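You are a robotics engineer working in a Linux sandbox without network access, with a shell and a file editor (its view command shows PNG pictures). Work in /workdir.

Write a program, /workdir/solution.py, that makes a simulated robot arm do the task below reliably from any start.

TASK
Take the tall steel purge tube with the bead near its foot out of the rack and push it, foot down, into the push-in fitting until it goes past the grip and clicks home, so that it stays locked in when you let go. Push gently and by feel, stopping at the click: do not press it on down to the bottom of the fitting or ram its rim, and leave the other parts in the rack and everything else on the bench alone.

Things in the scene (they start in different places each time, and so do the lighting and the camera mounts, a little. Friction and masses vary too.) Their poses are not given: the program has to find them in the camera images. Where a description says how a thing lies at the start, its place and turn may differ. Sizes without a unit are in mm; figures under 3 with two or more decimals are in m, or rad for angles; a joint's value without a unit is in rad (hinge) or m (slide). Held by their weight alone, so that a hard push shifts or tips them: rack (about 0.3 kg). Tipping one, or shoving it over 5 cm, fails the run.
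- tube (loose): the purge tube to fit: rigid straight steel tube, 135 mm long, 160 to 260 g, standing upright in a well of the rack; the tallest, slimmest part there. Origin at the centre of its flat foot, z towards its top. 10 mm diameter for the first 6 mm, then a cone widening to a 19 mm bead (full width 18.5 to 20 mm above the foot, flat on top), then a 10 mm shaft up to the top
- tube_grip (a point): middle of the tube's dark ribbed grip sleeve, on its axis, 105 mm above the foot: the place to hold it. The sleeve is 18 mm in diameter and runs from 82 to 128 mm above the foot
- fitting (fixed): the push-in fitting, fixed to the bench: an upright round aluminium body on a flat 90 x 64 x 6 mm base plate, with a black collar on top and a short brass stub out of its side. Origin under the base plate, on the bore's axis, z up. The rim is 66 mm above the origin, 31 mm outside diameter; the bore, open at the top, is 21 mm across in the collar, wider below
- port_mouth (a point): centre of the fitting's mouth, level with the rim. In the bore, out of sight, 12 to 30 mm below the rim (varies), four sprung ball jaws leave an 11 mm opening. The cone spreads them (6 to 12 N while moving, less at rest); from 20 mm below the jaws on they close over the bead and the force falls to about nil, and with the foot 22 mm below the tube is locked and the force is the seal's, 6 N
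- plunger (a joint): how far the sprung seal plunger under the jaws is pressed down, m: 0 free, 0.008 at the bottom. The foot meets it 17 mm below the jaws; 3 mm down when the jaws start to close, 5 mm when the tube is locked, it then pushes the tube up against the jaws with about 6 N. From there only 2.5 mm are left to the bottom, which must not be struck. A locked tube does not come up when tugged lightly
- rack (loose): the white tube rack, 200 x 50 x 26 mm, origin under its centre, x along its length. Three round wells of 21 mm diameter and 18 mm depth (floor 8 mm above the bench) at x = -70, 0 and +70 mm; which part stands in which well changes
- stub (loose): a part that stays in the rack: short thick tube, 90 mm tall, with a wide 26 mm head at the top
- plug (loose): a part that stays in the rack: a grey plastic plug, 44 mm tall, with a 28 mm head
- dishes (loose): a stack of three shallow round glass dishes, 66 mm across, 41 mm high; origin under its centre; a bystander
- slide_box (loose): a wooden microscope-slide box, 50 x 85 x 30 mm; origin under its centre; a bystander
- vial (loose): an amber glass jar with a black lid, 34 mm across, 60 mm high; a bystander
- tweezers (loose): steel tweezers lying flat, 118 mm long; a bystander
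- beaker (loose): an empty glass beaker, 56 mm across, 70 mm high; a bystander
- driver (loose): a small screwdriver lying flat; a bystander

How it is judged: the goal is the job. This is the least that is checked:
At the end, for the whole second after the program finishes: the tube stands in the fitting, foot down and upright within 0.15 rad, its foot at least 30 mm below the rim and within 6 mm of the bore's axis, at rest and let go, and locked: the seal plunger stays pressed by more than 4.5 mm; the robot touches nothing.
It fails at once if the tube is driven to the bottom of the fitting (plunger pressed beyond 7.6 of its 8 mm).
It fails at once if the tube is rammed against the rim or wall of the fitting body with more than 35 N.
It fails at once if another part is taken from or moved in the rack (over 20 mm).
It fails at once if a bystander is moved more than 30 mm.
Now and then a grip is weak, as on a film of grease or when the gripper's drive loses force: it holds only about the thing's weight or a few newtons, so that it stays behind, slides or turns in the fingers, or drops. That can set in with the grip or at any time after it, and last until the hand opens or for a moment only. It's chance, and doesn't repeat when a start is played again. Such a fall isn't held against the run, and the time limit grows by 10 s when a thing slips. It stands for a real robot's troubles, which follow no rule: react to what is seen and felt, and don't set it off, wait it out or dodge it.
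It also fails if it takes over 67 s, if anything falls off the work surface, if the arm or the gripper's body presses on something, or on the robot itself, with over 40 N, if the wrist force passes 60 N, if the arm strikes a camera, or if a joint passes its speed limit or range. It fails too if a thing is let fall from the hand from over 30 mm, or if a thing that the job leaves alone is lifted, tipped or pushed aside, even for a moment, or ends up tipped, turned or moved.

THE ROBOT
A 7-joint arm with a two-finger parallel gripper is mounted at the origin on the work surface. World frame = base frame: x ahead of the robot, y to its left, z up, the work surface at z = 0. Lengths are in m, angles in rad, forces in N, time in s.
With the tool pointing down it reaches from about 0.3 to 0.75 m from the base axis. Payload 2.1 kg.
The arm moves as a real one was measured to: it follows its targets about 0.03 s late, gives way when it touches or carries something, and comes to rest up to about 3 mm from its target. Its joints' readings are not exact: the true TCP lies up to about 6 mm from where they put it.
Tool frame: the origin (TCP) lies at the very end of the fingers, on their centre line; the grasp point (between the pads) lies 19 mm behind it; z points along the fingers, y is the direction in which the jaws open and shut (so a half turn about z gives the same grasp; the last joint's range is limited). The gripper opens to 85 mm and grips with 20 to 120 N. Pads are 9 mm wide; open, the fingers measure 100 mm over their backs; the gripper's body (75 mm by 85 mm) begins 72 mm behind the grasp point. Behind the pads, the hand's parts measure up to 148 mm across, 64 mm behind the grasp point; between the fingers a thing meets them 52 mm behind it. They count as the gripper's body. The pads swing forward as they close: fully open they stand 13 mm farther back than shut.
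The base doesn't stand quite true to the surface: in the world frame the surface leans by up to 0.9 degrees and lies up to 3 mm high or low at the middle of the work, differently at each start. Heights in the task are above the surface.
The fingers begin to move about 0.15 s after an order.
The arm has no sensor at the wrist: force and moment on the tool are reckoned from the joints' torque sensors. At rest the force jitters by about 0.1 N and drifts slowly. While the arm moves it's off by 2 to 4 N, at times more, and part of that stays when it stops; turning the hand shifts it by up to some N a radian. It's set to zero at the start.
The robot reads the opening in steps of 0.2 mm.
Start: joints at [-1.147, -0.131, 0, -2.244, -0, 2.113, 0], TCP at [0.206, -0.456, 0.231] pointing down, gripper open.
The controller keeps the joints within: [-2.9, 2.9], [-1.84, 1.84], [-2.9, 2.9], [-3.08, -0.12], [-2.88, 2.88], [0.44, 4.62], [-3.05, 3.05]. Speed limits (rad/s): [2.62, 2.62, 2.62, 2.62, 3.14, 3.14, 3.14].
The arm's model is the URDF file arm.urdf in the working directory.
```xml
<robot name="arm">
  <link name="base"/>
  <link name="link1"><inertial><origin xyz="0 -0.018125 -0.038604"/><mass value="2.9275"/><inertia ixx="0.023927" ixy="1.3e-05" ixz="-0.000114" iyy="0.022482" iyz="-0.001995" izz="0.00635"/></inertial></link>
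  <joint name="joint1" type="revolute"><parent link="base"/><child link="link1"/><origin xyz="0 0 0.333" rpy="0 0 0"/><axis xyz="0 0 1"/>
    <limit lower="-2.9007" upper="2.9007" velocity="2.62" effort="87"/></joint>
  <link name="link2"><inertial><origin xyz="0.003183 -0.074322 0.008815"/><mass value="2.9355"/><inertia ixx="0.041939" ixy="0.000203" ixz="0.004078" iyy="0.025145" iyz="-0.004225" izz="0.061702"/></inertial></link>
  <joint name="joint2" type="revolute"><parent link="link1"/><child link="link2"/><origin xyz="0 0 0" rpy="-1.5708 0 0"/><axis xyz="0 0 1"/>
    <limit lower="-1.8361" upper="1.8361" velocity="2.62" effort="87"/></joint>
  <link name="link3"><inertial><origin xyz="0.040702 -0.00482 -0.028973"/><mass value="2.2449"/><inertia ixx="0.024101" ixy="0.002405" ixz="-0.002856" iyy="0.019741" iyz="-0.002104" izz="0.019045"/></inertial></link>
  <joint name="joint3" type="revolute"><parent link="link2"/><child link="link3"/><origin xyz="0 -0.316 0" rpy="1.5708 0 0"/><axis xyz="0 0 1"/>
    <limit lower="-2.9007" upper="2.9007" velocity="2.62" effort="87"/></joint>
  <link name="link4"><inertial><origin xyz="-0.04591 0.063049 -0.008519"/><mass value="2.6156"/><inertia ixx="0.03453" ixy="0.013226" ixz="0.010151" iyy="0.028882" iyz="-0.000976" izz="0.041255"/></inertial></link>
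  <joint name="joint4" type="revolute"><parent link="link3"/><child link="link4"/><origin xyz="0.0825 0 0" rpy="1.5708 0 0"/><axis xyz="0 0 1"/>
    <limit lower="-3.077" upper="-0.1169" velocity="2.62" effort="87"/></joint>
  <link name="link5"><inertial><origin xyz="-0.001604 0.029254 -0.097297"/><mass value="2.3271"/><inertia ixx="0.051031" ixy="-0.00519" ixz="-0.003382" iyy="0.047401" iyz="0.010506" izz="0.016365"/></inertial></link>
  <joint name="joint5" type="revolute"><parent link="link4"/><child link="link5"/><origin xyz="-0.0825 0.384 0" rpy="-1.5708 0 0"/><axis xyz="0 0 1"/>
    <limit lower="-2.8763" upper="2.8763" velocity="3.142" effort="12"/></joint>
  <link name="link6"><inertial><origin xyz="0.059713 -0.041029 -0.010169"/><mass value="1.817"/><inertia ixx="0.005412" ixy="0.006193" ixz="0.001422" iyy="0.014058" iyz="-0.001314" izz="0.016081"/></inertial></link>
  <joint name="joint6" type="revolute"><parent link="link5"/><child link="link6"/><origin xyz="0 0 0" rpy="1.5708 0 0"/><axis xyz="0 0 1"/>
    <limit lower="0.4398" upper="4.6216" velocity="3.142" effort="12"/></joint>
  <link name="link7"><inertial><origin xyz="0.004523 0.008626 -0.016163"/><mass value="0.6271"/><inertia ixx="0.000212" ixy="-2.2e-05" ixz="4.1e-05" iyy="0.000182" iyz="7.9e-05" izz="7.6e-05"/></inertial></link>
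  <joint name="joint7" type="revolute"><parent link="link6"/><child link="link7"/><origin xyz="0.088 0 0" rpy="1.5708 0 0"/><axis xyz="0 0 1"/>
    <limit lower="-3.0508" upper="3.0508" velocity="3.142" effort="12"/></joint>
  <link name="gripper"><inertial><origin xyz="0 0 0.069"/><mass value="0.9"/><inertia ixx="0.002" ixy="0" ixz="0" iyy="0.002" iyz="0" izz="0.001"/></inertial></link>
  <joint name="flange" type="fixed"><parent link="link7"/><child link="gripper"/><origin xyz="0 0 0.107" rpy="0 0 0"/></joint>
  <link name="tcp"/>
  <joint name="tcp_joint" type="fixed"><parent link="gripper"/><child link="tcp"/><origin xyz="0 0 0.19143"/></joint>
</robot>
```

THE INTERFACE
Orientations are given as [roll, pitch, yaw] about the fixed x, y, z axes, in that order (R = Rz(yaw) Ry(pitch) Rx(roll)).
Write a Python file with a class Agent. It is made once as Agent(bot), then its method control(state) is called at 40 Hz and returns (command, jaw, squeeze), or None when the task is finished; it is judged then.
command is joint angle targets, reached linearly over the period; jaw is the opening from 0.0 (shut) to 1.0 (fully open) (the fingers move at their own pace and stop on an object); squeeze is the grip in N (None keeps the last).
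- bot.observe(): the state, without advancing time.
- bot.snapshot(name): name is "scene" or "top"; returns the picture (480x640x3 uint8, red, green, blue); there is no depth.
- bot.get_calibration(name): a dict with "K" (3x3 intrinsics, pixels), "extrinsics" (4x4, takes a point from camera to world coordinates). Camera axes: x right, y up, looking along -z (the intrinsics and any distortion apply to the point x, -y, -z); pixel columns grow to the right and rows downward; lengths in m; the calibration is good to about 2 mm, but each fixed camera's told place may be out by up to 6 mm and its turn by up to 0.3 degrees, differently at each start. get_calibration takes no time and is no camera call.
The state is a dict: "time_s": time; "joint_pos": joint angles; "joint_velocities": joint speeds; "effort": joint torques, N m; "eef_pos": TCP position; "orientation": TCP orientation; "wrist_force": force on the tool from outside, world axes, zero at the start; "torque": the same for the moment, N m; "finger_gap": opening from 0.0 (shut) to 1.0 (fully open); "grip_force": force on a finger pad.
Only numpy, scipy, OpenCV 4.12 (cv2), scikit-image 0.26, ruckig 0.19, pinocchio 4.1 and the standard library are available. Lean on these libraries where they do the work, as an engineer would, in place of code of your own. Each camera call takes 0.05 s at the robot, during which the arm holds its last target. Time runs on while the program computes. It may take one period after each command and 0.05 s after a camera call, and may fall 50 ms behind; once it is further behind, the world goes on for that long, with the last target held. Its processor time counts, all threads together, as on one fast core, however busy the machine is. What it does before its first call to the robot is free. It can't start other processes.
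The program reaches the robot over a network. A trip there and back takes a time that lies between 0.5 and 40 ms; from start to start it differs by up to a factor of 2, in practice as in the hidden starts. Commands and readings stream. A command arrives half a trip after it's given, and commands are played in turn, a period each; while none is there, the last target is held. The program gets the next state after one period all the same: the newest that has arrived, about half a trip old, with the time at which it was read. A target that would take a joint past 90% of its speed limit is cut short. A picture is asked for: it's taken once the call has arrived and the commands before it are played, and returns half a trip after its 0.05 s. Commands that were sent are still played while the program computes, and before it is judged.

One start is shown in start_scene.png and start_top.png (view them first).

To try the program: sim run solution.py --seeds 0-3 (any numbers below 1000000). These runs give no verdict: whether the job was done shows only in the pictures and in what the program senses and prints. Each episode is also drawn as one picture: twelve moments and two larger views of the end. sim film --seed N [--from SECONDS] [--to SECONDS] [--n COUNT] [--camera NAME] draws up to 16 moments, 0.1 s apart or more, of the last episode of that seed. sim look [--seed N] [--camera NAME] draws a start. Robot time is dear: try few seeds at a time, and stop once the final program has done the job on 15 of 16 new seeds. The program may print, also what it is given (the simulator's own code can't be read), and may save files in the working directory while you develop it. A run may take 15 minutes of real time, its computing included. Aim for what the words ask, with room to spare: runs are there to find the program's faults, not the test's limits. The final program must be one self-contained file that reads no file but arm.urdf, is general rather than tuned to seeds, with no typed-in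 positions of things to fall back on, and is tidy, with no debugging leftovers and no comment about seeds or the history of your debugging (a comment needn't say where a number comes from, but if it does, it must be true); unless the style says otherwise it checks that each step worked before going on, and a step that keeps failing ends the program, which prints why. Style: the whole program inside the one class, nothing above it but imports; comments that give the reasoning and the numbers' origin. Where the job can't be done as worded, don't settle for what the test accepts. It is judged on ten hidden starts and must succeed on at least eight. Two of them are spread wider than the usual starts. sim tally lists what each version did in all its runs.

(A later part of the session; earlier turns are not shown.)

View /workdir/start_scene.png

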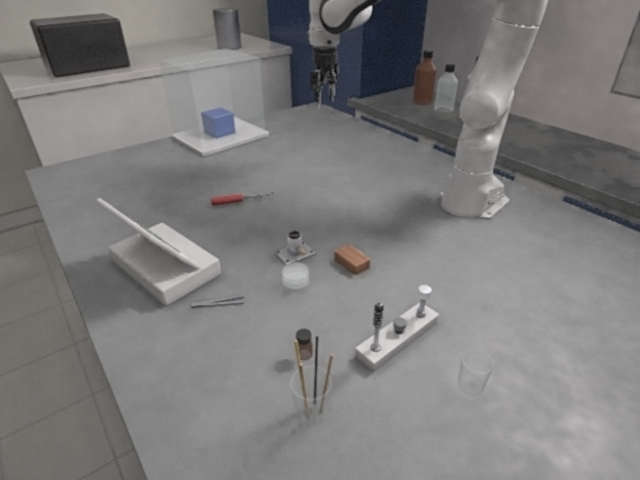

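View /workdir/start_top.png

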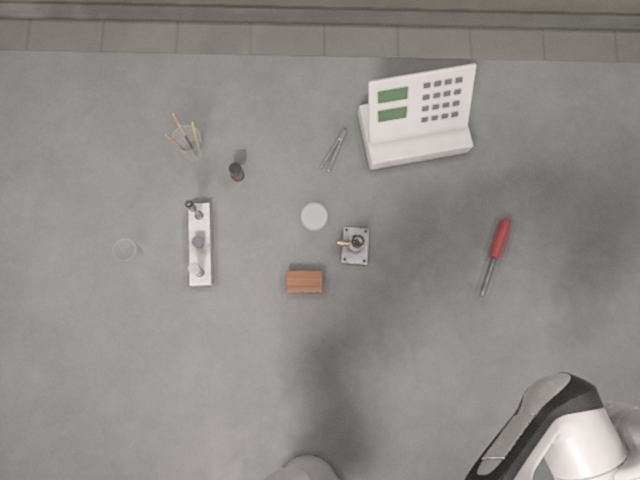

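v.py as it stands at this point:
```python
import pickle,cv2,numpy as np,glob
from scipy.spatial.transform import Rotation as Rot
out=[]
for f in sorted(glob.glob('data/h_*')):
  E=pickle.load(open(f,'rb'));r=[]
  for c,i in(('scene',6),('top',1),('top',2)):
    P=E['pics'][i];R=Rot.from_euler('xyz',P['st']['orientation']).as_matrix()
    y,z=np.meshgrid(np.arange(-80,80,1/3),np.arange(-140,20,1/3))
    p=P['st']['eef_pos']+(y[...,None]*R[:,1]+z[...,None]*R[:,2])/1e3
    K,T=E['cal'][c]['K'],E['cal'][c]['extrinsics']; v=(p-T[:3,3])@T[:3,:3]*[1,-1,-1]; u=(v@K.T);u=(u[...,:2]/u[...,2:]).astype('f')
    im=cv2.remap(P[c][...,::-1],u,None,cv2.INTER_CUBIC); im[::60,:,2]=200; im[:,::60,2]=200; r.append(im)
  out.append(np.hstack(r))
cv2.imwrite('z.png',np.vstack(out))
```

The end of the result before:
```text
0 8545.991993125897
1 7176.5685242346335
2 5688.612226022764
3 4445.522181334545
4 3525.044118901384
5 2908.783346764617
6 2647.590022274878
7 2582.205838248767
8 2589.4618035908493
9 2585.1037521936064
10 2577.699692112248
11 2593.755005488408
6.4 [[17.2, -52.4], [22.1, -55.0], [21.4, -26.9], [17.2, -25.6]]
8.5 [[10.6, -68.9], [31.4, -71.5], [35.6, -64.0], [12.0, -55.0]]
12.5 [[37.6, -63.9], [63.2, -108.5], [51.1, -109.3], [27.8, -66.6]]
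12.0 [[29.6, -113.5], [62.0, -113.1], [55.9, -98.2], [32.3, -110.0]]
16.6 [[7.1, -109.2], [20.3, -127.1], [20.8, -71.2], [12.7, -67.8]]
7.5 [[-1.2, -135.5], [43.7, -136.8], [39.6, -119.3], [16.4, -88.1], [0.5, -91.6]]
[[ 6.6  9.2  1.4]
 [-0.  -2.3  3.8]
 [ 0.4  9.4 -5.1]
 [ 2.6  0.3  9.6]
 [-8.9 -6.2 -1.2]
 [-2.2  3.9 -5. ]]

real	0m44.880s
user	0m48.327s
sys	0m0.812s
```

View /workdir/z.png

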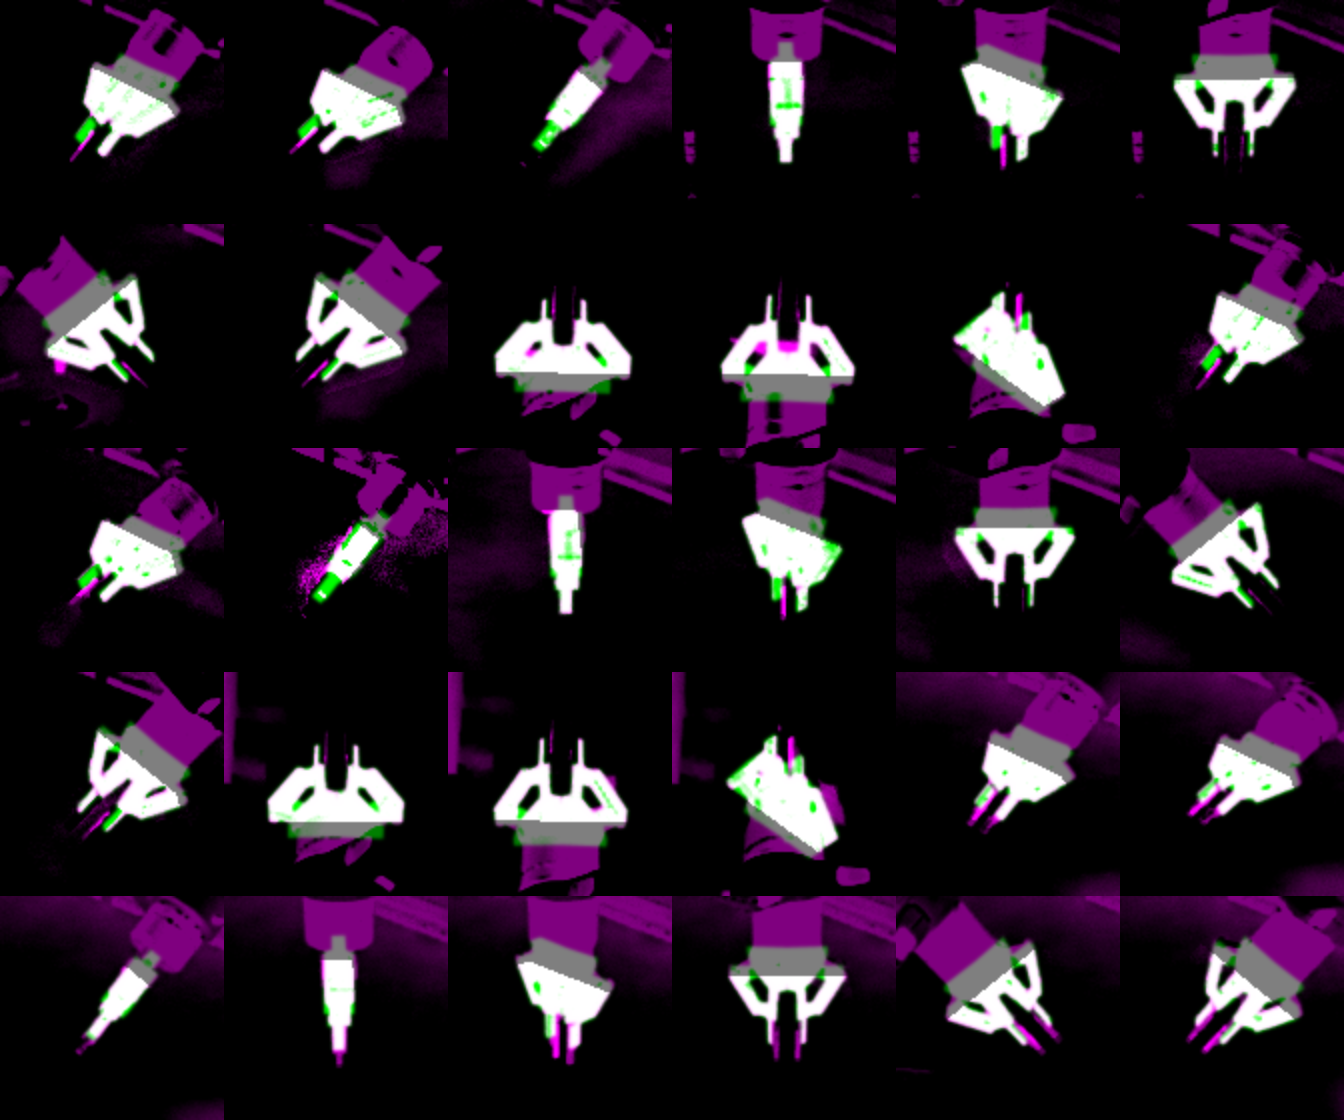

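```bash
cd /workdir; cat > vis.py <<'E'
import cv2
import numpy as np
from scipy import ndimage, optimize


class Vis:
    UP = np.array([0.0, 0.0, 1.0])
    RIM = 0.066
    WELL_FLOOR = 0.008
    RACK = (0.200, 0.050, 0.026)
    GRIP = 0.105
    SCREWS = (0.036, 0.023, 0.008)
    COLLAR = 0.008
    HAND = (
        (6.4, ((17, -52), (22, -55), (21.5, -27), (17, -26))),
        (8.5, ((10.5, -69), (31.5, -71.5), (35.5, -64), (12, -55))),
        (12.5, ((37.5, -64), (63, -108.5), (51, -109), (28, -66.5))),
        (12.0, ((29.5, -113.5), (62, -113), (56, -98), (32, -110))),
        (16.5, ((7, -109), (20.5, -127), (21, -71), (12.5, -68))),
        (7.5, ((0, -136), (43.5, -136), (39.5, -119), (16.5, -88), (0, -91.5))),
    )

    def project(self, cam, points):
        K, T = self.cal[cam]["K"], self.cal[cam]["extrinsics"]
        u = ((points - T[:3, 3]) @ T[:3, :3] * [1, -1, -1]) @ K.T
        return u[..., :2] / u[..., 2:]

    def eye(self, cam):
        return self.cal[cam]["extrinsics"][:3, 3]

    def sample(self, cam, image, points):
        u = self.project(cam, points)
        return ndimage.map_coordinates(image, [u[..., 1], u[..., 0]], order=1, mode="nearest")

    def bench_map(self, image, z, step=0.0025):
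        x, y = np.meshgrid(np.arange(0.22, 0.86, step), np.arange(-0.5, 0.5, step), indexing="ij")
        points = np.dstack([x, y, np.full_like(x, z)])
        return self.sample("top", image, points), points

    @staticmethod
    def heading(angle):
        c, s = np.cos(angle), np.sin(angle)
        return np.array([[c, -s, 0], [s, c, 0], [0, 0, 1]])

    @staticmethod
    def cylinder(base, axis, start, end, diameter):
        a = np.linspace(0, 2 * np.pi, 24, endpoint=False)
        ring = np.c_[np.cos(a), np.sin(a)] @ np.linalg.svd([axis])[2][1:] * diameter / 2
        return np.vstack([base + start * axis + ring, base + end * axis + ring])

    def silhouette(self, cam, solids, corner, size):
        fine = np.zeros((size[1] * 8, size[0] * 8), np.uint8)
        for solid in solids:
            u = (self.project(cam, solid) - corner + 0.5) * 8 - 0.5
            cv2.fillConvexPoly(fine, cv2.convexHull(np.int32(np.round(u * 16))), 255, cv2.LINE_8, 4)
        coarse = cv2.resize(fine, tuple(size), interpolation=cv2.INTER_AREA)
        return cv2.GaussianBlur(np.float32(coarse) / 255, (0, 0), 0.7)

    def match(self, cam, image, solids, region, reach):
        T, focal = self.cal[cam]["extrinsics"], self.cal[cam]["K"][0, 0]
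        depth = (T[:3, 3] - region.mean(0)) @ T[:3, 2]
        shift, score = np.zeros(3), 0.0
        for span in (reach, 2, 2):
            u = self.project(cam, region + shift)
            corner = np.int32(np.floor(u.min(0))) - 2
            size = np.int32(np.ceil(u.max(0))) + 3 - corner
            model = self.silhouette(cam, [s + shift for s in solids], corner, size)
            mask = self.silhouette(cam, [region + shift], corner, size) > 0.5
            window = cv2.getRectSubPix(image, tuple(size + 2 * span), tuple(corner + (size - 1) / 2))
            around = window[span:-span, span:-span][mask & (model < 0.1)]
            window = np.minimum(window, np.median(around))
            fit = cv2.matchTemplate(window, 1 - model, cv2.TM_CCOEFF_NORMED, mask=np.uint8(mask))
            fit = np.nan_to_num(fit, posinf=0, neginf=0)
            i, j = np.add(np.unravel_index(fit[1:-1, 1:-1].argmax(), (2 * span - 1,) * 2), 1)
            score = fit[i, j]
            step = np.array([j - span, i - span], float)
            for k, (a, c) in enumerate((fit[i, [j - 1, j + 1]], fit[[i - 1, i + 1], j])):
                step[k] += np.clip(0.5 * (c - a) / max(2 * score - a - c, 1e-6), -1, 1)
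            shift += (step[0] * T[:3, 0] - step[1] * T[:3, 1]) * depth / focal
        return shift, score

    def match_hand(self, cam, image, tcp, R):
        def prism(half, outline):
            return tcp + np.array([(x, y, z) for y, z in outline for x in (half, -half)]) @ R.T / 1000
        solids = [prism(half, [(side * y, z) for y, z in outline]) for half, outline in self.HAND for side in (1, -1)]
        region = prism(15, [(s * y, z) for y, z in ((72, -100), (72, -88), (32, -20)) for s in (1, -1)])
        return self.match(cam, image, solids, region, 12)

    def match_sleeve(self, cam, image, foot, axis, reach):
        return self.match(cam, image, [self.cylinder(foot, axis, 0.082, 0.128, 0.018)], self.cylinder(foot, axis, 0.072, 0.138, 0.032), reach)

    def match_collar(self, cam, image, mouth, reach):
        return self.match(cam, image, [self.cylinder(mouth, self.UP, -self.COLLAR, 0, 0.031)], self.cylinder(mouth, self.UP, -self.COLLAR-.002, 0.002, 0.046), reach)

    def find_rack(self, image):
        length, width, height = self.RACK
        grey = np.log(image + 5)
        step = 0.0025
        plan, points = self.bench_map(grey, height, step)
        t = np.linspace(-0.9, 0.9, 15)
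        sides = []
        for s in (1, -1):
            sides.append((np.c_[np.full_like(t, s * length / 2), t * width / 2, 0 * t], np.array([s, 0, 0])))
            for half in (-1, 1):
                sides.append((np.c_[(t + half) * length / 4, np.full_like(t, s * width / 2), 0 * t], np.array([0, s, 0])))
        edges = np.array([e for e, _ in sides])
        normals = np.array([n for _, n in sides], float)[:, None]
        plan = cv2.GaussianBlur(plan, (0, 0), 1.0)
        slope = np.gradient(plan)
        best = (-np.inf,)
        for yaw in np.radians(np.arange(-90, 90, 4)):
            R = self.heading(yaw)
            drops = []
            for edge, normal in sides:
                n = R @ normal
                drop = np.pad(np.clip(-(slope[0] * n[0] + slope[1] * n[1]), -0.04, 0.04), 44)
                cells = np.int32(np.round(edge[::2] @ R.T / step)) + 44
                drops.append(sum(drop[i:i + plan.shape[0], j:j + plan.shape[1]] for i, j, _ in cells) / len(cells))
            score = np.mean(drops, 0) + np.min(drops, 0)
            if score.max() > best[0]:
                best = (score.max(), points.reshape(-1, 3)[score.argmax()], yaw)

        def cost(v):
            R, centre = self.heading(v[2] / 100), np.r_[v[:2] / 1000, height]
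            inner, outer = (self.sample("top", image, centre + (edges + d * normals) @ R.T) for d in (-0.002, 0.002))
            return -np.mean(np.arcsinh((inner - outer) / 15))
        start = np.r_[best[1][:2] * 1000, best[2] * 100]
        v = optimize.minimize(cost, start, method="Nelder-Mead", options=dict(initial_simplex=start + np.vstack([np.zeros(3), 2 * np.eye(3)]), xatol=0.05, fatol=1e-3)).x
        return np.r_[v[:2] / 1000, height], v[2] / 100, best[0] / 0.08

    def find_fitting(self, images):
        grey = np.log(images["top"] + 5)
        plan, points = self.bench_map(grey, self.RIM)
        blobs = cv2.GaussianBlur(plan, (0, 0), 9) - cv2.GaussianBlur(plan, (0, 0), 3.5)
        peaks = np.flatnonzero(blobs == ndimage.maximum_filter(blobs, 11))
        peaks = peaks[np.argsort(-blobs.flat[peaks])[:14]]
        dots = cv2.morphologyEx(grey, cv2.MORPH_BLACKHAT, np.ones((5, 5)))
        dots = np.minimum.reduce([(np.minimum(np.roll(grey, d, (0, 1)), np.roll(grey, (-d[0], -d[1]), (0, 1))) - grey) for d in ((0, 3), (3, 0), (2, 2), (2, -2))])
        pattern = np.array([[a, b, 0] for a in (1, -1) for b in (1, -1)]) * self.SCREWS
        turned = np.array([pattern @ self.heading(a).T for a in np.radians(np.arange(0, 180, 2.5))])
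        grid = np.mgrid[-5:6, -5:6, 0:1].reshape(3, -1).T / 1000
        found = []
        for mouth in points.reshape(-1, 3)[peaks]:
            base = np.r_[mouth[:2], self.SCREWS[2]]
            depth = np.sort(self.sample("top", dots, base + grid[:, None, None] + turned), -1)
            screws = np.minimum(depth[..., 1:], 0.3).mean(-1) + np.minimum(depth[..., 1], 0.3)
            k = np.unravel_index(screws.argmax(), screws.shape)
            mouth = mouth + grid[k[0]]
            found.append((screws.max(), mouth))
        found.sort(key=lambda f: -f[0])
        return found
E
cat > t.py <<'E'
import pickle,cv2,numpy as np,time,glob
from vis import Vis
from scipy.spatial.transform import Rotation as Rot
np.set_printoptions(precision=1,suppress=True,linewidth=200)
V=Vis();tiles=[]
for i in range(24):
    d=pickle.load(open(f'data/s{i}.pkl','rb'));V.cal={c:d[c+'_cal'] for c in('top','scene')}
    I={c:np.float32(np.mean(d[c],0).max(2)) for c in V.cal}
    t=time.time();c,yaw,sc=V.find_rack(I['top']);t1=time.time()-t
    ws=[np.r_[c[:2],.008]+V.heading(yaw)@[x,0,0] for x in(-.07,0,.07)]
    ms=[(V.match_sleeve('scene',I['scene'],w,V.UP,9),V.match_sleeve('top',I['top'],w,V.UP,3)) for w in ws]
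    k=np.argmax([a[1]+b[1] for a,b in ms]);t=time.time()
    f=V.find_fitting(I);t2=time.time()-t;m=f[0][1]
    a=V.match_collar('scene',I['scene'],m,9);b=V.match_collar('top',I['top'],m,3)
    print(i,'%.2f %.2f rack %.2f'%(t1,t2,sc),['%.2f/%.2f'%(a[1],b[1]) for a,b in ms],ms[k][0][0]*1e3,ms[k][1][0]*1e3,'| fit %.2f %.2f'%(f[0][0],f[1][0]),'%.2f %.2f'%(a[1],b[1]),a[0]*1e3,b[0]*1e3, (ws[k]*1e3)[:2],(m*1e3)[:2])
    row=[]
    for cam,sol in(('scene',V.cylinder(ws[k]+ms[k][0][0],V.UP,.082,.128,.018)),('top',V.cylinder(ws[k]+ms[k][1][0],V.UP,.082,.128,.018)),('scene',V.cylinder(m+a[0],V.UP,-.008,0,.031)),('top',V.cylinder(m+b[0],V.UP,-.008,0,.031))):
        u=V.project(cam,sol);o=np.int32(u.mean(0))-16
        im=cv2.resize(np.uint8(np.mean(d[cam],0))[o[1]:o[1]+32,o[0]:o[0]+32,::-1],None,fx=4,fy=4,interpolation=cv2.INTER_CUBIC)
        cv2.polylines(im,[cv2.convexHull(np.int32(((u-o+.5)*4-.5)*16))],True,(0,255,0),1,cv2.LINE_AA,4);row.append(im)
    tiles.append(np.hstack(row))
cv2.imwrite('z.png',np.vstack([np.hstack(tiles[i:i+3]) for i in range(0,24,3)]))
for f in sorted(glob.glob('data/h_*')):
    E=pickle.load(open(f,'rb'));V.cal=E['cal']
    for c,i in[('scene',6),('scene',7),('scene',8),('scene',4),('top',1),('top',2)]:
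        P=E['pics'][i];s,sc=V.match_hand(c,np.float32(P[c].max(2)),P['st']['eef_pos'],Rot.from_euler('xyz',P['st']['orientation']).as_matrix());print(c,i,s*1e3,round(sc,2))
E
python t.py
```

View /workdir/z.png

```text
0 0.31 0.06 rack 1.00 ['0.51/0.32', '0.81/0.45', '0.38/0.39'] [13.1 -8.1 -2.7] [ 5.8 -5.3  1.1] | fit 0.53 0.05 0.91 0.78 [12.6 -7.7 -2.6] [ 1.5 -0.9  0.3] [ 568.1 -124.8] [606.5 159.5]
1 0.30 0.06 rack 0.86 ['0.64/0.82', '0.16/0.19', '0.36/0.04'] [-6.4 -3.7  8.9] [ 2.2 -0.5  0.4] | fit 0.59 0.08 0.94 0.83 [-7.   0.   5.6] [ 0.6 -0.9  0.1] [589.1 118.1] [ 501.  -168.5]
2 0.30 0.07 rack 0.95 ['0.89/0.62', '0.39/0.36', '0.45/0.36'] [ 1.3  5.  -6.2] [-1.  -4.  -0.2] | fit 0.38 0.08 0.92 0.78 [-0.1  5.3 -5.5] [-2.   0.2 -0.4] [ 435.3 -294.3] [465.5 260. ]
3 0.31 0.06 rack 1.00 ['0.24/0.61', '0.61/0.72', '0.60/0.23'] [-7.6  5.6  0.1] [-1.2 -2.  -0.2] | fit 0.21 0.09 0.94 0.77 [-3.3  9.2 -7.2] [ 1.4 -1.6  0.3] [580.7 170.5] [ 642.5 -203. ]
4 0.31 0.06 rack 0.70 ['0.54/0.64', '0.08/0.72', '0.73/0.63'] [ 5.5 -6.1  2.1] [ 4.3 -2.   0.8] | fit 0.58 0.07 0.91 0.76 [ 2.5 -3.8  2.1] [ 1.7 -1.2  0.3] [ 541.8 -100.8] [662.  227.5]
5 0.32 0.06 rack 0.91 ['0.11/0.30', '0.43/0.36', '0.88/0.76'] [-1.1 -2.7  4. ] [3.6 2.6 0.7] | fit 0.33 0.08 0.96 0.76 [ 2.  -5.5  4.3] [1.7 0.1 0.3] [596.1 217.8] [ 655. -194.]
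6 0.31 0.06 rack 0.97 ['0.55/0.52', '0.79/0.76', '0.54/0.90'] [ 5.9 -2.9 -1.8] [ 0.9 -1.1  0.1] | fit 0.58 0.02 0.92 0.85 [ 5.9 -2.  -2.7] [ 0.5 -0.1  0.1] [525.6  64.7] [670. -70.]
7 0.31 0.06 rack 0.58 ['0.52/0.48', '0.01/0.71', '0.87/0.80'] [-8.1  4.8  1.3] [ 0.1 -2.2 -0. ] | fit 0.60 0.09 0.94 0.80 [-8.7  4.2  2.4] [-1.3  0.1 -0.3] [ 558.3 -173.4] [521.5 178. ]
8 0.31 0.06 rack 0.98 ['0.91/0.72', '0.31/0.42', '0.46/0.38'] [ 3.5  1.8 -5.4] [2.2 3.4 0.3] | fit 0.08 0.06 0.92 0.67 [  2.2 -17.4  18.7] [-3.1  1.5 -0.6] [474.6 269.9] [ 636. -256.]
9 0.31 0.06 rack 0.93 ['0.81/0.58', '0.45/0.36', '0.37/0.52'] [-5.7  5.1 -1.1] [ 3.8 -6.4  0.8] | fit 0.60 0.04 0.94 0.82 [-5.2  5.3 -1.6] [ 1.4 -0.8  0.3] [ 454.8 -252.5] [610.5 253. ]
10 0.31 0.06 rack 0.94 ['-0.19/0.86', '0.91/0.74', '0.36/0.35'] [ 7.1 -0.2 -5.6] [1.8 2.2 0.4] | fit 0.60 0.10 0.92 0.87 [ 7.2 -2.7 -2.9] [1.5 1.5 0.3] [628.6 184.6] [ 401.5 -269. ]
11 0.33 0.06 rack 1.00 ['0.13/0.63', '0.89/0.80', '0.44/0.66'] [-1.4  1.4 -0.4] [-0.7 -4.2 -0.1] | fit 0.58 0.05 0.94 0.68 [ 1.4  2.  -3.3] [ 0.9 -0.9  0.1] [475.6 112.4] [ 667.5 -151. ]
12 0.29 0.06 rack 0.73 ['0.51/0.33', '0.18/0.06', '0.90/0.83'] [-0.2 -0.8  1.1] [0.3 0.4 0. ] | fit 0.60 0.10 0.94 0.58 [ 2.7  1.7 -4. ] [-0.1  1.9 -0.1] [ 672.9 -138.2] [423.5 324. ]
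13 0.29 0.06 rack 1.00 ['0.43/0.33', '0.81/0.79', '0.36/0.57'] [-7.8  2.7  4.1] [-0.  -0.7 -0. ] | fit 0.38 0.07 0.94 0.74 [-6.  -0.2  5.6] [-0.3 -1.9 -0.1] [623.9 -60.1] [515.5 232.5]
14 0.31 0.06 rack 0.97 ['0.67/0.77', '-0.02/0.71', '0.42/0.22'] [ 9.5 -9.6  2. ] [-0.8 -2.4 -0.2] | fit 0.60 0.08 0.93 0.75 [12.4 -7.1 -3. ] [ 0.2 -0.9  0. ] [537.3 163.8] [ 478.5 -188. ]
15 0.31 0.06 rack 0.80 ['0.46/0.52', '0.33/0.64', '0.92/0.80'] [ 4.4  3.9 -8.2] [ 2.2 -0.5  0.4] | fit 0.60 0.10 0.92 0.88 [  4.5   6.  -10.7] [1.3 1.8 0.3] [ 579.6 -226.2] [466.5 113.5]
16 0.30 0.06 rack 0.92 ['0.85/0.82', '0.64/0.29', '0.39/0.12'] [ 1.8  1.7 -3.3] [-0.9 -1.8 -0.1] | fit 0.60 0.10 0.94 0.77 [ 3.9  0.5 -3.7] [-0.   0.7 -0. ] [ 430.6 -306.8] [626.5 122. ]
17 0.30 0.06 rack 0.91 ['0.47/0.34', '0.86/0.76', '0.16/0.15'] [-0.2 -0.6  0.7] [0.4 0.4 0.1] | fit 0.20 0.08 0.92 0.71 [ 1.7  4.9 -6.4] [-0.9  0.4 -0.2] [639.7 235.9] [ 640. -243.]
18 0.32 0.06 rack 0.72 ['0.04/0.46', '0.41/0.41', '0.76/0.87'] [-5.  -1.1  5.2] [ 2.1 -0.4  0.4] | fit 0.60 0.05 0.79 0.88 [ 0.8  3.7 -4.6] [0.6 0.9 0.1] [ 557.9 -377. ] [483.5 205.5]
19 0.34 0.06 rack 0.79 ['0.30/0.66', '0.56/-0.06', '0.89/0.82'] [-5.3  3.2  1.1] [ 0.4 -0.9  0.1] | fit 0.48 0.10 0.80 0.83 [-6.2  0.7  4.6] [ 0.2 -0.3  0. ] [ 657.1 -204.8] [542.  149.5]
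20 0.35 0.06 rack 0.87 ['0.85/0.86', '0.38/0.30', '0.15/0.22'] [-2.9 -3.9  6.3] [0.3 0.2 0. ] | fit 0.60 0.04 0.91 0.85 [-4.6 -1.5  5.3] [-0.6 -0.5 -0.1] [619.8 299.7] [ 591.5 -190.5]
21 0.32 0.06 rack 1.00 ['0.72/0.62', '0.88/0.80', '0.35/0.39'] [ 0.7  2.3 -3.1] [-1.6 -0.  -0.3] | fit 0.59 0.09 0.86 0.71 [ 1.6  1.7 -3.2] [ 1.2 -0.6  0.2] [ 508.9 -124.6] [498.  175.5]
22 0.32 0.06 rack 0.87 ['0.15/0.33', '0.69/0.76', '0.41/0.23'] [-8.3  3.5  3.2] [-0.6  2.3 -0.1] | fit 0.54 0.09 0.94 0.82 [-4.6  3.4  0.2] [-0.4 -0.2 -0.1] [542.5 161.7] [ 484.5 -143. ]
23 0.30 0.06 rack 0.95 ['0.58/0.84', '0.67/0.72', '0.30/0.37'] [ 23.7   6.  -27.3] [-11.    5.4  -2. ] | fit 0.57 0.10 0.93 0.80 [-4.2  7.  -4.6] [ 0.4 -0.3  0.1] [536.5 -87.3] [528.5 255. ]
scene 6 [ 0.8  2.3 -3.1] 0.94
scene 7 [ 1.4  2.1 -3.4] 0.9
scene 8 [ 0.1  2.2 -2.4] 0.91
scene 4 [ 1.2  3.1 -4.2] 0.84
top 1 [ 0.3 -2.4  0. ] 0.94
top 2 [ 0.5 -2.5  0. ] 0.89
scene 6 [-1.5  7.3 -6.7] 0.94
scene 7 [-1.3  7.6 -7.1] 0.93
scene 8 [-2.2  7.2 -6. ] 0.91
scene 4 [-1.4  7.8 -7.2] 0.86
top 1 [3.5 0.2 0.7] 0.95
top 2 [4.  0.3 0.8] 0.95
scene 6 [-3.7  0.3  3. ] 0.95
scene 7 [-3.5 -0.   3.1] 0.94
scene 8 [-4.  -0.1  3.6] 0.93
scene 4 [-3.4  1.   2. ] 0.88
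top 1 [-3.2  3.7 -0.6] 0.94
top 2 [-3.   3.9 -0.5] 0.94
```

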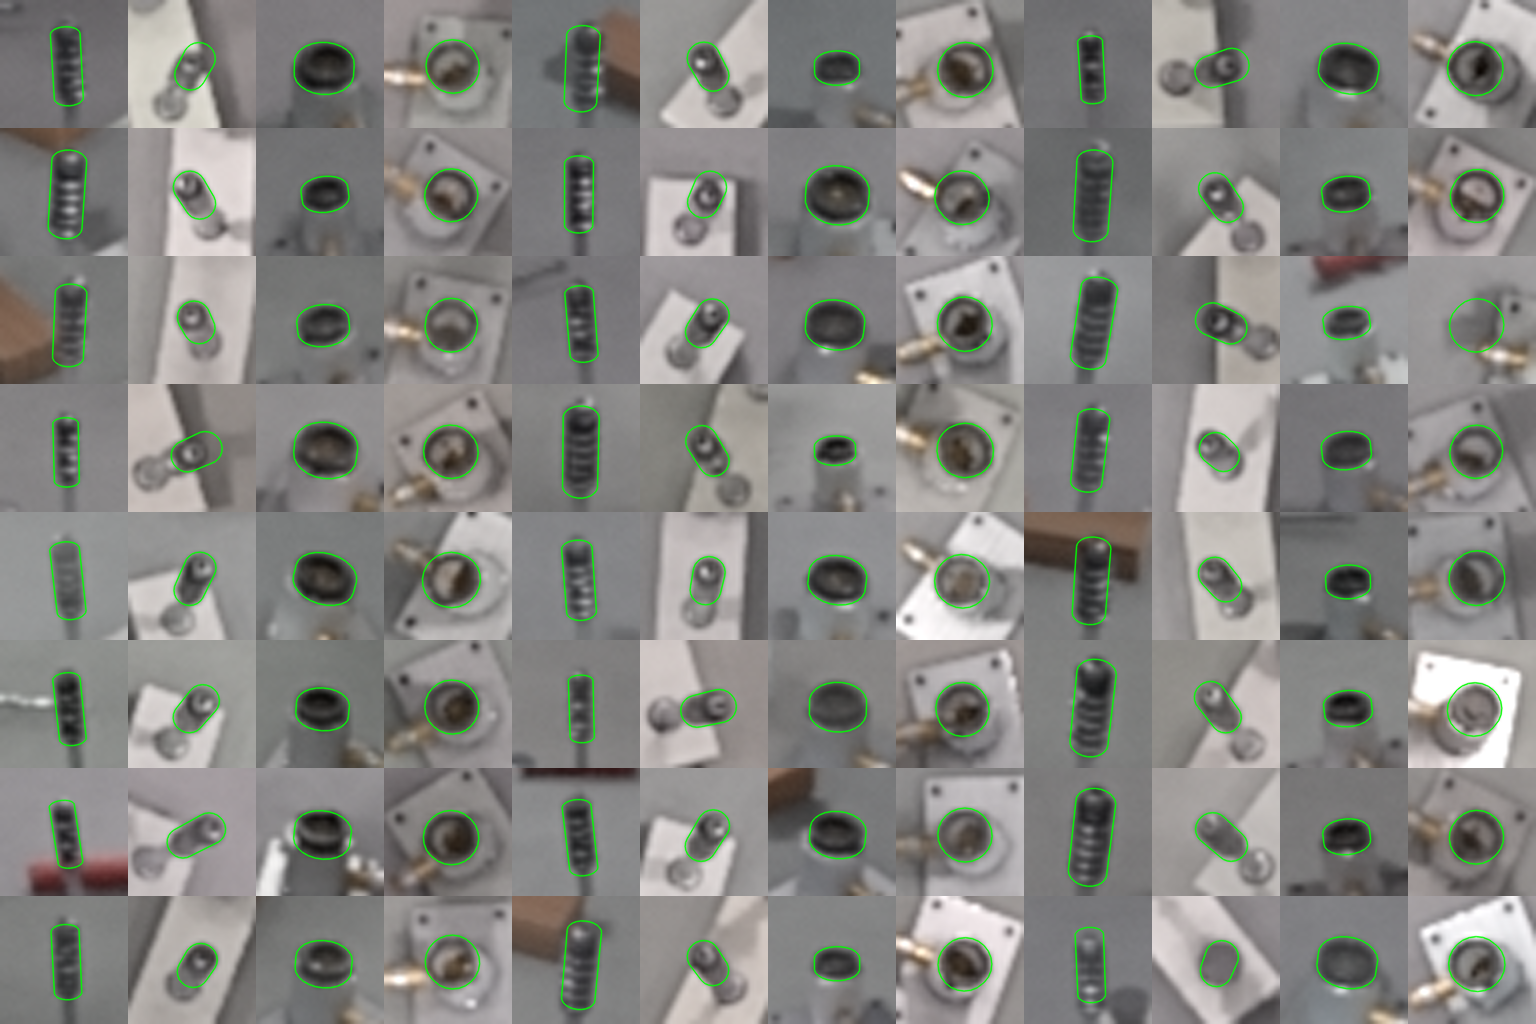

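```bash
cd /workdir; cat > v.py <<'E'
import pickle,cv2,numpy as np
from vis import Vis
from scipy import optimize,ndimage
V=Vis();T=[]
for i in range(24):
    d=pickle.load(open(f'data/s{i}.pkl','rb'));V.cal={c:d[c+'_cal'] for c in('top','scene')}
    I={c:np.float32(np.mean(d[c],0).max(2)) for c in V.cal}
    m=V.find_fitting(I)[0][1]
    if i==8:m=np.array([.615,-.275,0])
    x,y=np.meshgrid(np.arange(-60,60,.5),np.arange(-60,60,.5),indexing='ij');P=np.dstack([m[0]-x/1e3,m[1]-y/1e3,0*x+.008])
    T.append(np.uint8(cv2.remap(np.float32(np.mean(d['top'],0))[...,::-1],np.float32(V.project('top',P)),None,cv2.INTER_CUBIC).clip(0,255)))
    g=cv2.GaussianBlur(np.log(I['top']),(0,0),.7)-cv2.GaussianBlur(np.log(I['top']),(0,0),2)
    def f(v): return V.sample('top',g,np.r_[v[:2]/1e3,.008]+(np.array([[a,b,0] for a in(1,-1) for b in(1,-1)])*np.r_[v[3:]/1e3,0])@V.heading(v[2]/40).T).sum()
    v=min((np.r_[m[:2]*1e3,a*40,36,23] for a in np.arange(-1.57,1.57,.02)),key=f)
    r=optimize.minimize(f,v,method='Nelder-Mead',options=dict(initial_simplex=v+np.vstack([np.zeros(5),np.eye(5)])));print(i,r.x.round(1),round(r.fun,2))
cv2.imwrite('z.png',np.vstack([np.hstack(T[i:i+6]) for i in range(0,24,6)]))
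E
python v.py
```

View /workdir/z.png

```text
0 [606.7 159.7  -4.4  36.7  23.6] -0.89
1 [ 501.8 -169.3   10.7   37.1   23.9] -1.03
2 [465.5 261.1 -16.5  36.7  23.6] -0.97
3 [ 645.1 -203.2  -21.1   36.4   23.4] -0.96
4 [663.4 229.1 -22.1  36.7  23.7] -1.14
5 [ 656.8 -193.9  -15.8   36.9   23.8] -0.94
6 [670.9 -70.6  -8.   36.6  24.1] -0.99
7 [521.8 178.9  15.9  36.3  23.6] -1.03
8 [ 617.8 -277.6  -36.4   33.6   22.2] -0.72
9 [610.8 253.3  20.2  36.1  23.7] -1.09
10 [ 402.2 -268.2  -18.    37.    23.8] -1.06
11 [ 668.3 -152.    16.3   36.    23.3] -0.88
12 [424.1 325.2 -18.3  36.3  24.5] -1.26
13 [515.3 232.7 -24.1  36.1  24.3] -0.79
14 [ 479.3 -187.6    5.1   36.6   23.4] -1.06
15 [467.3 113.6  17.5  37.2  24.4] -1.23
16 [626.9 122.   10.2  36.5  24. ] -1.03
17 [ 645.9 -244.2   55.    35.5   22.2] -0.57
18 [484.1 205.5  23.3  36.9  23. ] -1.1
19 [543.3 149.3   2.1  37.5  24.1] -0.88
20 [ 590.6 -190.6  -18.6   36.4   23.3] -0.96
21 [498.5 176.1   4.3  36.9  23.4] -0.89
22 [ 484.6 -143.7  -14.1   36.2   23.9] -0.81
23 [529.3 255.6  15.7  37.1  24. ] -0.74
```

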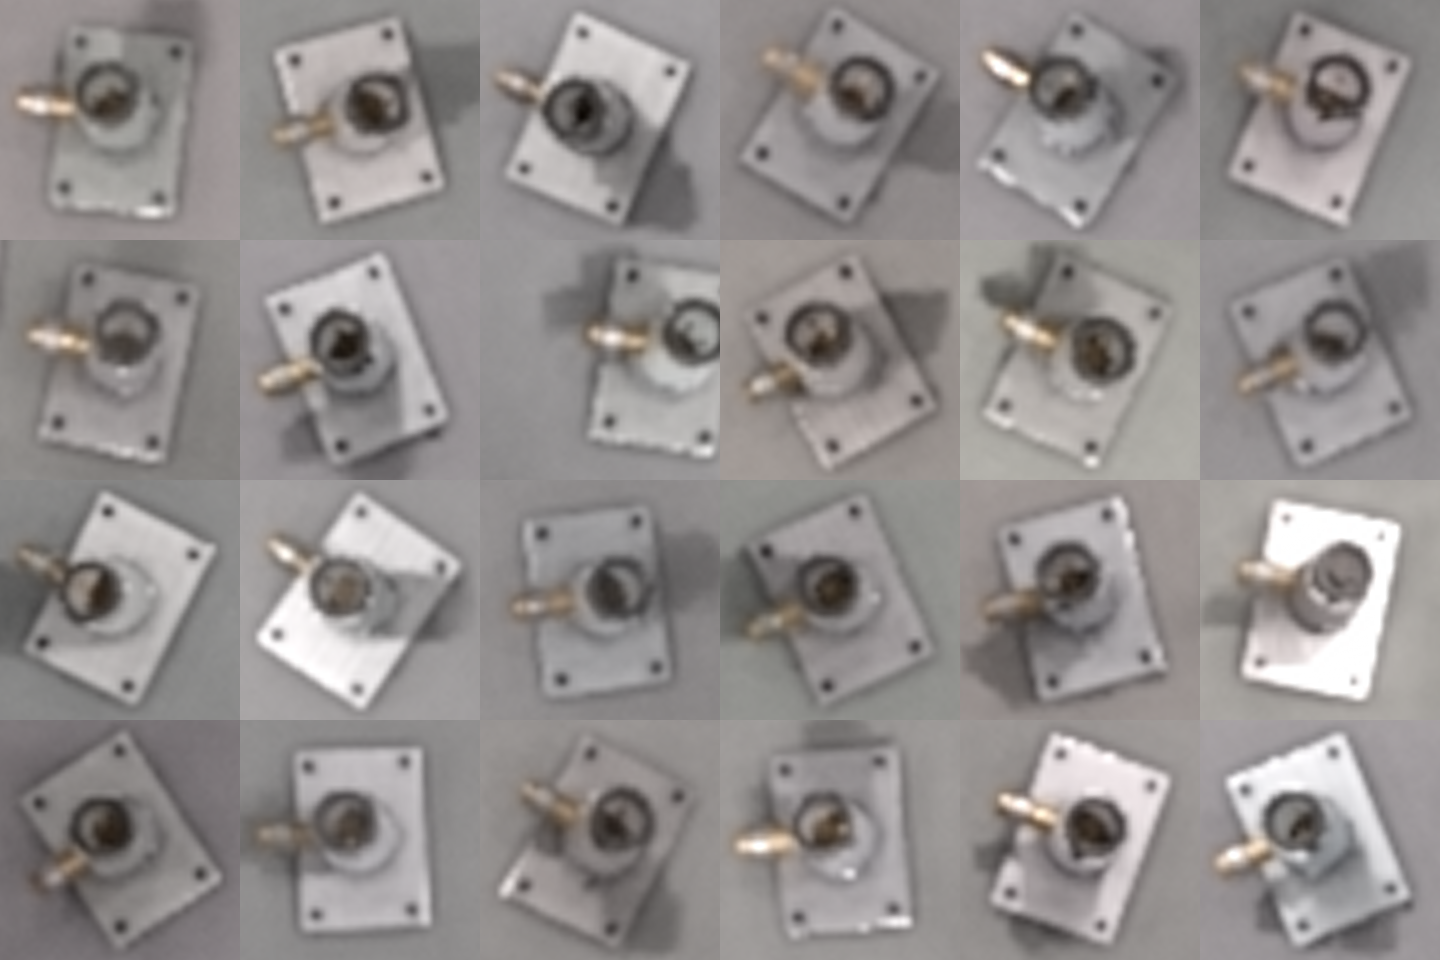

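```bash
cd /workdir; python - <<'E'
s=open('vis.py').read()
s=s.replace("SCREWS = (0.036, 0.023, 0.008)","SCREWS = (0.0365, 0.0237, 0.008)")
s=s[:s.index("    def find_fitting")]+'''    def find_fitting(self, images):
        grey = np.log(images["top"] + 5)
        dots = np.min([np.minimum(np.roll(grey, d, (0, 1)), np.roll(grey, np.negative(d), (0, 1)))
                       for d in ((0, 2), (2, 0), (2, 2), (2, -2))], 0) - grey
        dots = np.sqrt(np.clip(dots - 0.015, 0, 0.4))
        pattern = np.array([[a, b, 0] for a in (1, -1) for b in (1, -1)]) * self.SCREWS
        plan, points = self.bench_map(dots, self.SCREWS[2])
        plan = cv2.dilate(plan, np.ones((2, 2)))
        yaws = np.radians(np.arange(-90, 90, 3))
        votes = np.zeros(plan.shape, np.float32)
        for yaw in yaws:
            cells = np.int32(np.round(pattern @ self.heading(yaw).T / 0.0025))
            four = np.array([np.roll(plan, (-i, -j), (0, 1)) for i, j, _ in cells])
            votes = np.maximum(votes, four.mean(0) + four.min(0))
        blobs, mouths = self.bench_map(grey, self.RIM)
        blobs = cv2.GaussianBlur(blobs, (0, 0), 9) - cv2.GaussianBlur(blobs, (0, 0), 3.5)
        places = []
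        for response in (votes, blobs):
            peaks = np.flatnonzero(response == ndimage.maximum_filter(response, 11))
            places.extend(points.reshape(-1, 3)[peaks[np.argsort(-response.flat[peaks])[:7]]])
        turned = np.array([pattern @ self.heading(a).T for a in yaws])
        grid = np.mgrid[-6:7, -6:7, 0:1].reshape(3, -1).T / 1000
        found = []
        for place in places:
            four = self.sample("top", dots, place + grid[:, None, None] + turned)
            fit = four.mean(-1) + np.sort(four, -1)[..., 1]
            i, k = np.unravel_index(fit.argmax(), fit.shape)
            mouth = np.r_[(place + grid[i])[:2], self.RIM]
            above, aside = (self.match_collar(cam, images[cam], mouth, reach)[1] for cam, reach in (("top", 2), ("scene", 8)))
            found.append((min(fit.max(),.8) + above + aside, place + grid[i], yaws[k],(fit.max(),above,aside)))
        found.sort(key=lambda f: -f[0])
        self.found=found
        score, base, yaw,_ = found[0]
        smooth = cv2.GaussianBlur(dots ** 2, (0, 0), 0.7)
        v = self.polish(lambda p, R: -self.sample("top", smooth, p + pattern @ R.T).sum(), base, yaw)
        return v[0], score

    def polish(self, cost, place, yaw):
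        def pose(v):
            return place + [v[0] / 1000, v[1] / 1000, 0], self.heading(yaw + v[2] / 60)
        options = dict(initial_simplex=np.vstack([np.zeros(3), 1.5 * np.eye(3)]), xatol=0.05, fatol=1e-3)
        return pose(optimize.minimize(lambda v: cost(*pose(v)), np.zeros(3), method="Nelder-Mead", options=options).x)
'''
open('vis.py','w').write(s)
E
cat > t.py <<'E'
import pickle,cv2,numpy as np,time,glob
from vis import Vis
np.set_printoptions(precision=2,suppress=True,linewidth=200)
V=Vis();tiles=[]
for i in range(24):
    d=pickle.load(open(f'data/s{i}.pkl','rb'));V.cal={c:d[c+'_cal'] for c in('top','scene')}
    I={c:np.float32(np.mean(d[c],0).max(2)) for c in V.cal}
    c,yaw,sc=V.find_rack(I['top']);t=time.time()
    b,s=V.find_fitting(I);t2=time.time()-t;m=np.r_[b[:2],.066]
    second=[f for f in V.found if np.linalg.norm(f[1]-b)>.02][0]
    a=V.match_collar('scene',I['scene'],m,9);tp=V.match_collar('top',I['top'],m,3)
    ws=[np.r_[c[:2],.008]+V.heading(yaw)@[x,0,0] for x in(-.07,0,.07)]
    ms=[V.match_sleeve('scene',I['scene'],w+a[0],V.UP,4) for w in ws]
    k=np.argmax([x[1] for x in ms])
    print(i,'%.2f'%t2,b[:2]*1e3,np.array(V.found[0][3]),np.array(second[3]),(tp[0]*1e3).round(1),np.array([x[1] for x in ms]),(ms[k][0]*1e3).round(1))
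E
python t.py
```

```text
0 0.27 [606.68 159.74] [1.02 0.78 0.91] [0.02 0.85 0.72] [ 1.3 -1.2  0.3] [0.34 0.81 0.38] [ 0.7 -0.3 -0.2]
1 0.20 [ 501.82 -169.5 ] [1.08 0.83 0.94] [0.01 0.89 0.73] [-0.2  0.1 -0. ] [ 0.64 -0.14  0.23] [ 1.6 -4.6  3.5]
2 0.20 [465.56 261.11] [1.02 0.79 0.92] [0.03 0.76 0.77] [-2.1 -0.9 -0.4] [0.89 0.39 0.35] [ 0.9  0.5 -1.2]
3 0.20 [ 645.35 -203.18] [0.94 0.77 0.94] [0.29 0.33 0.92] [-1.3 -1.6 -0.2] [0.23 0.61 0.62] [-12.9   9.    0.7]
4 0.20 [663.21 229.04] [1.09 0.76 0.91] [0.02 0.85 0.58] [ 0.5 -2.7  0.1] [ 0.03 -0.12  0.73] [ 3.5 -1.5 -1.2]
5 0.19 [ 656.81 -193.93] [0.79 0.76 0.96] [0.03 0.92 0.76] [ 0. -0.  0.] [-0.15  0.33  0.88] [-1.7  2.1 -0.8]
6 0.21 [670.7  -70.24] [1.07 0.85 0.92] [0.09 0.93 0.73] [-0.2  0.1 -0. ] [0.46 0.78 0.5 ] [ 0.6 -1.3  0.8]
7 0.20 [521.96 179.08] [1.   0.8  0.94] [0.03 0.82 0.78] [-1.8 -1.  -0.4] [ 0.16 -0.01  0.87] [ 0.6  1.1 -1.7]
8 0.19 [ 616.97 -308.79] [1.05 0.69 0.94] [0.16 0.66 0.92] [0.2 0.8 0. ] [0.91 0.31 0.03] [-0.9  2.1 -1.6]
9 0.19 [610.92 253.05] [1.05 0.82 0.94] [0.03 0.84 0.73] [ 1.  -0.9  0.2] [0.81 0.   0.37] [-0.2 -0.2  0.4]
10 0.22 [ 402.07 -268.15] [0.85 0.87 0.92] [0.02 0.87 0.75] [0.9 0.6 0.2] [-0.14  0.91  0.12] [ 0.1  2.8 -3.1]
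11 0.19 [ 668.1 -152. ] [1.01 0.68 0.94] [0.02 0.81 0.73] [0.3 0.1 0. ] [0.13 0.89 0.29] [-2.  -1.4  3. ]
12 0.19 [424.14 325.02] [1.12 0.59 0.94] [0.36 0.31 0.95] [-0.8  0.9 -0.2] [0.48 0.11 0.9 ] [-2.8 -1.9  4.4]
13 0.19 [515.31 233.04] [0.83 0.75 0.94] [0.   0.81 0.72] [-0.1 -2.5 -0. ] [0.28 0.81 0.05] [-2.2  3.3 -1.7]
14 0.19 [ 478.84 -187.6 ] [1.02 0.75 0.93] [0.01 0.88 0.76] [-0.2 -1.3 -0.1] [0.66 0.02 0.25] [-2.7 -2.4  4.6]
15 0.18 [467.68 113.13] [1.07 0.88 0.92] [0.15 0.51 0.56] [0.1 2.2 0.1] [ 0.43 -0.02  0.92] [ 0.9 -2.6  2.3]
16 0.19 [627.51 122.34] [1.11 0.77 0.94] [0.02 0.79 0.75] [-1.   0.4 -0.2] [0.85 0.44 0.31] [-1.4  1.1 -0.1]
17 0.19 [ 640.06 -243.  ] [0.72 0.71 0.92] [0.19 0.48 0.83] [-0.9  0.4 -0.2] [ 0.46  0.86 -0.  ] [-1.8 -5.5  7.1]
18 0.19 [484.86 205.94] [1.12 0.88 0.79] [0.09 0.7  0.86] [-0.8  0.5 -0.2] [0.04 0.23 0.77] [-5.  -4.9  9.1]
19 0.19 [542.77 149.56] [0.97 0.83 0.8 ] [0.26 0.33 0.67] [-0.5 -0.4 -0.1] [-0.02  0.27  0.89] [ 1.4  2.4 -3.8]
20 0.19 [ 590.62 -191.01] [0.97 0.85 0.91] [0.03 0.79 0.69] [ 0.2 -0.   0. ] [0.85 0.36 0.14] [ 1.2 -2.4  1.5]
21 0.19 [498.51 176.32] [1.04 0.71 0.86] [0.01 0.9  0.77] [ 0.7 -1.4  0.1] [ 0.57  0.88 -0.13] [-0.8  1.  -0.5]
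22 0.21 [ 484.78 -143.67] [0.95 0.82 0.94] [0.25 0.31 0.95] [-0.7  0.4 -0.1] [-0.15  0.69 -0.23] [-3.3 -0.3  3.2]
23 0.21 [528.64 255.21] [0.95 0.8  0.93] [0.03 0.82 0.6 ] [ 0.2 -0.5  0. ] [0.07 0.66 0.25] [-0.  -1.1  1.4]
```

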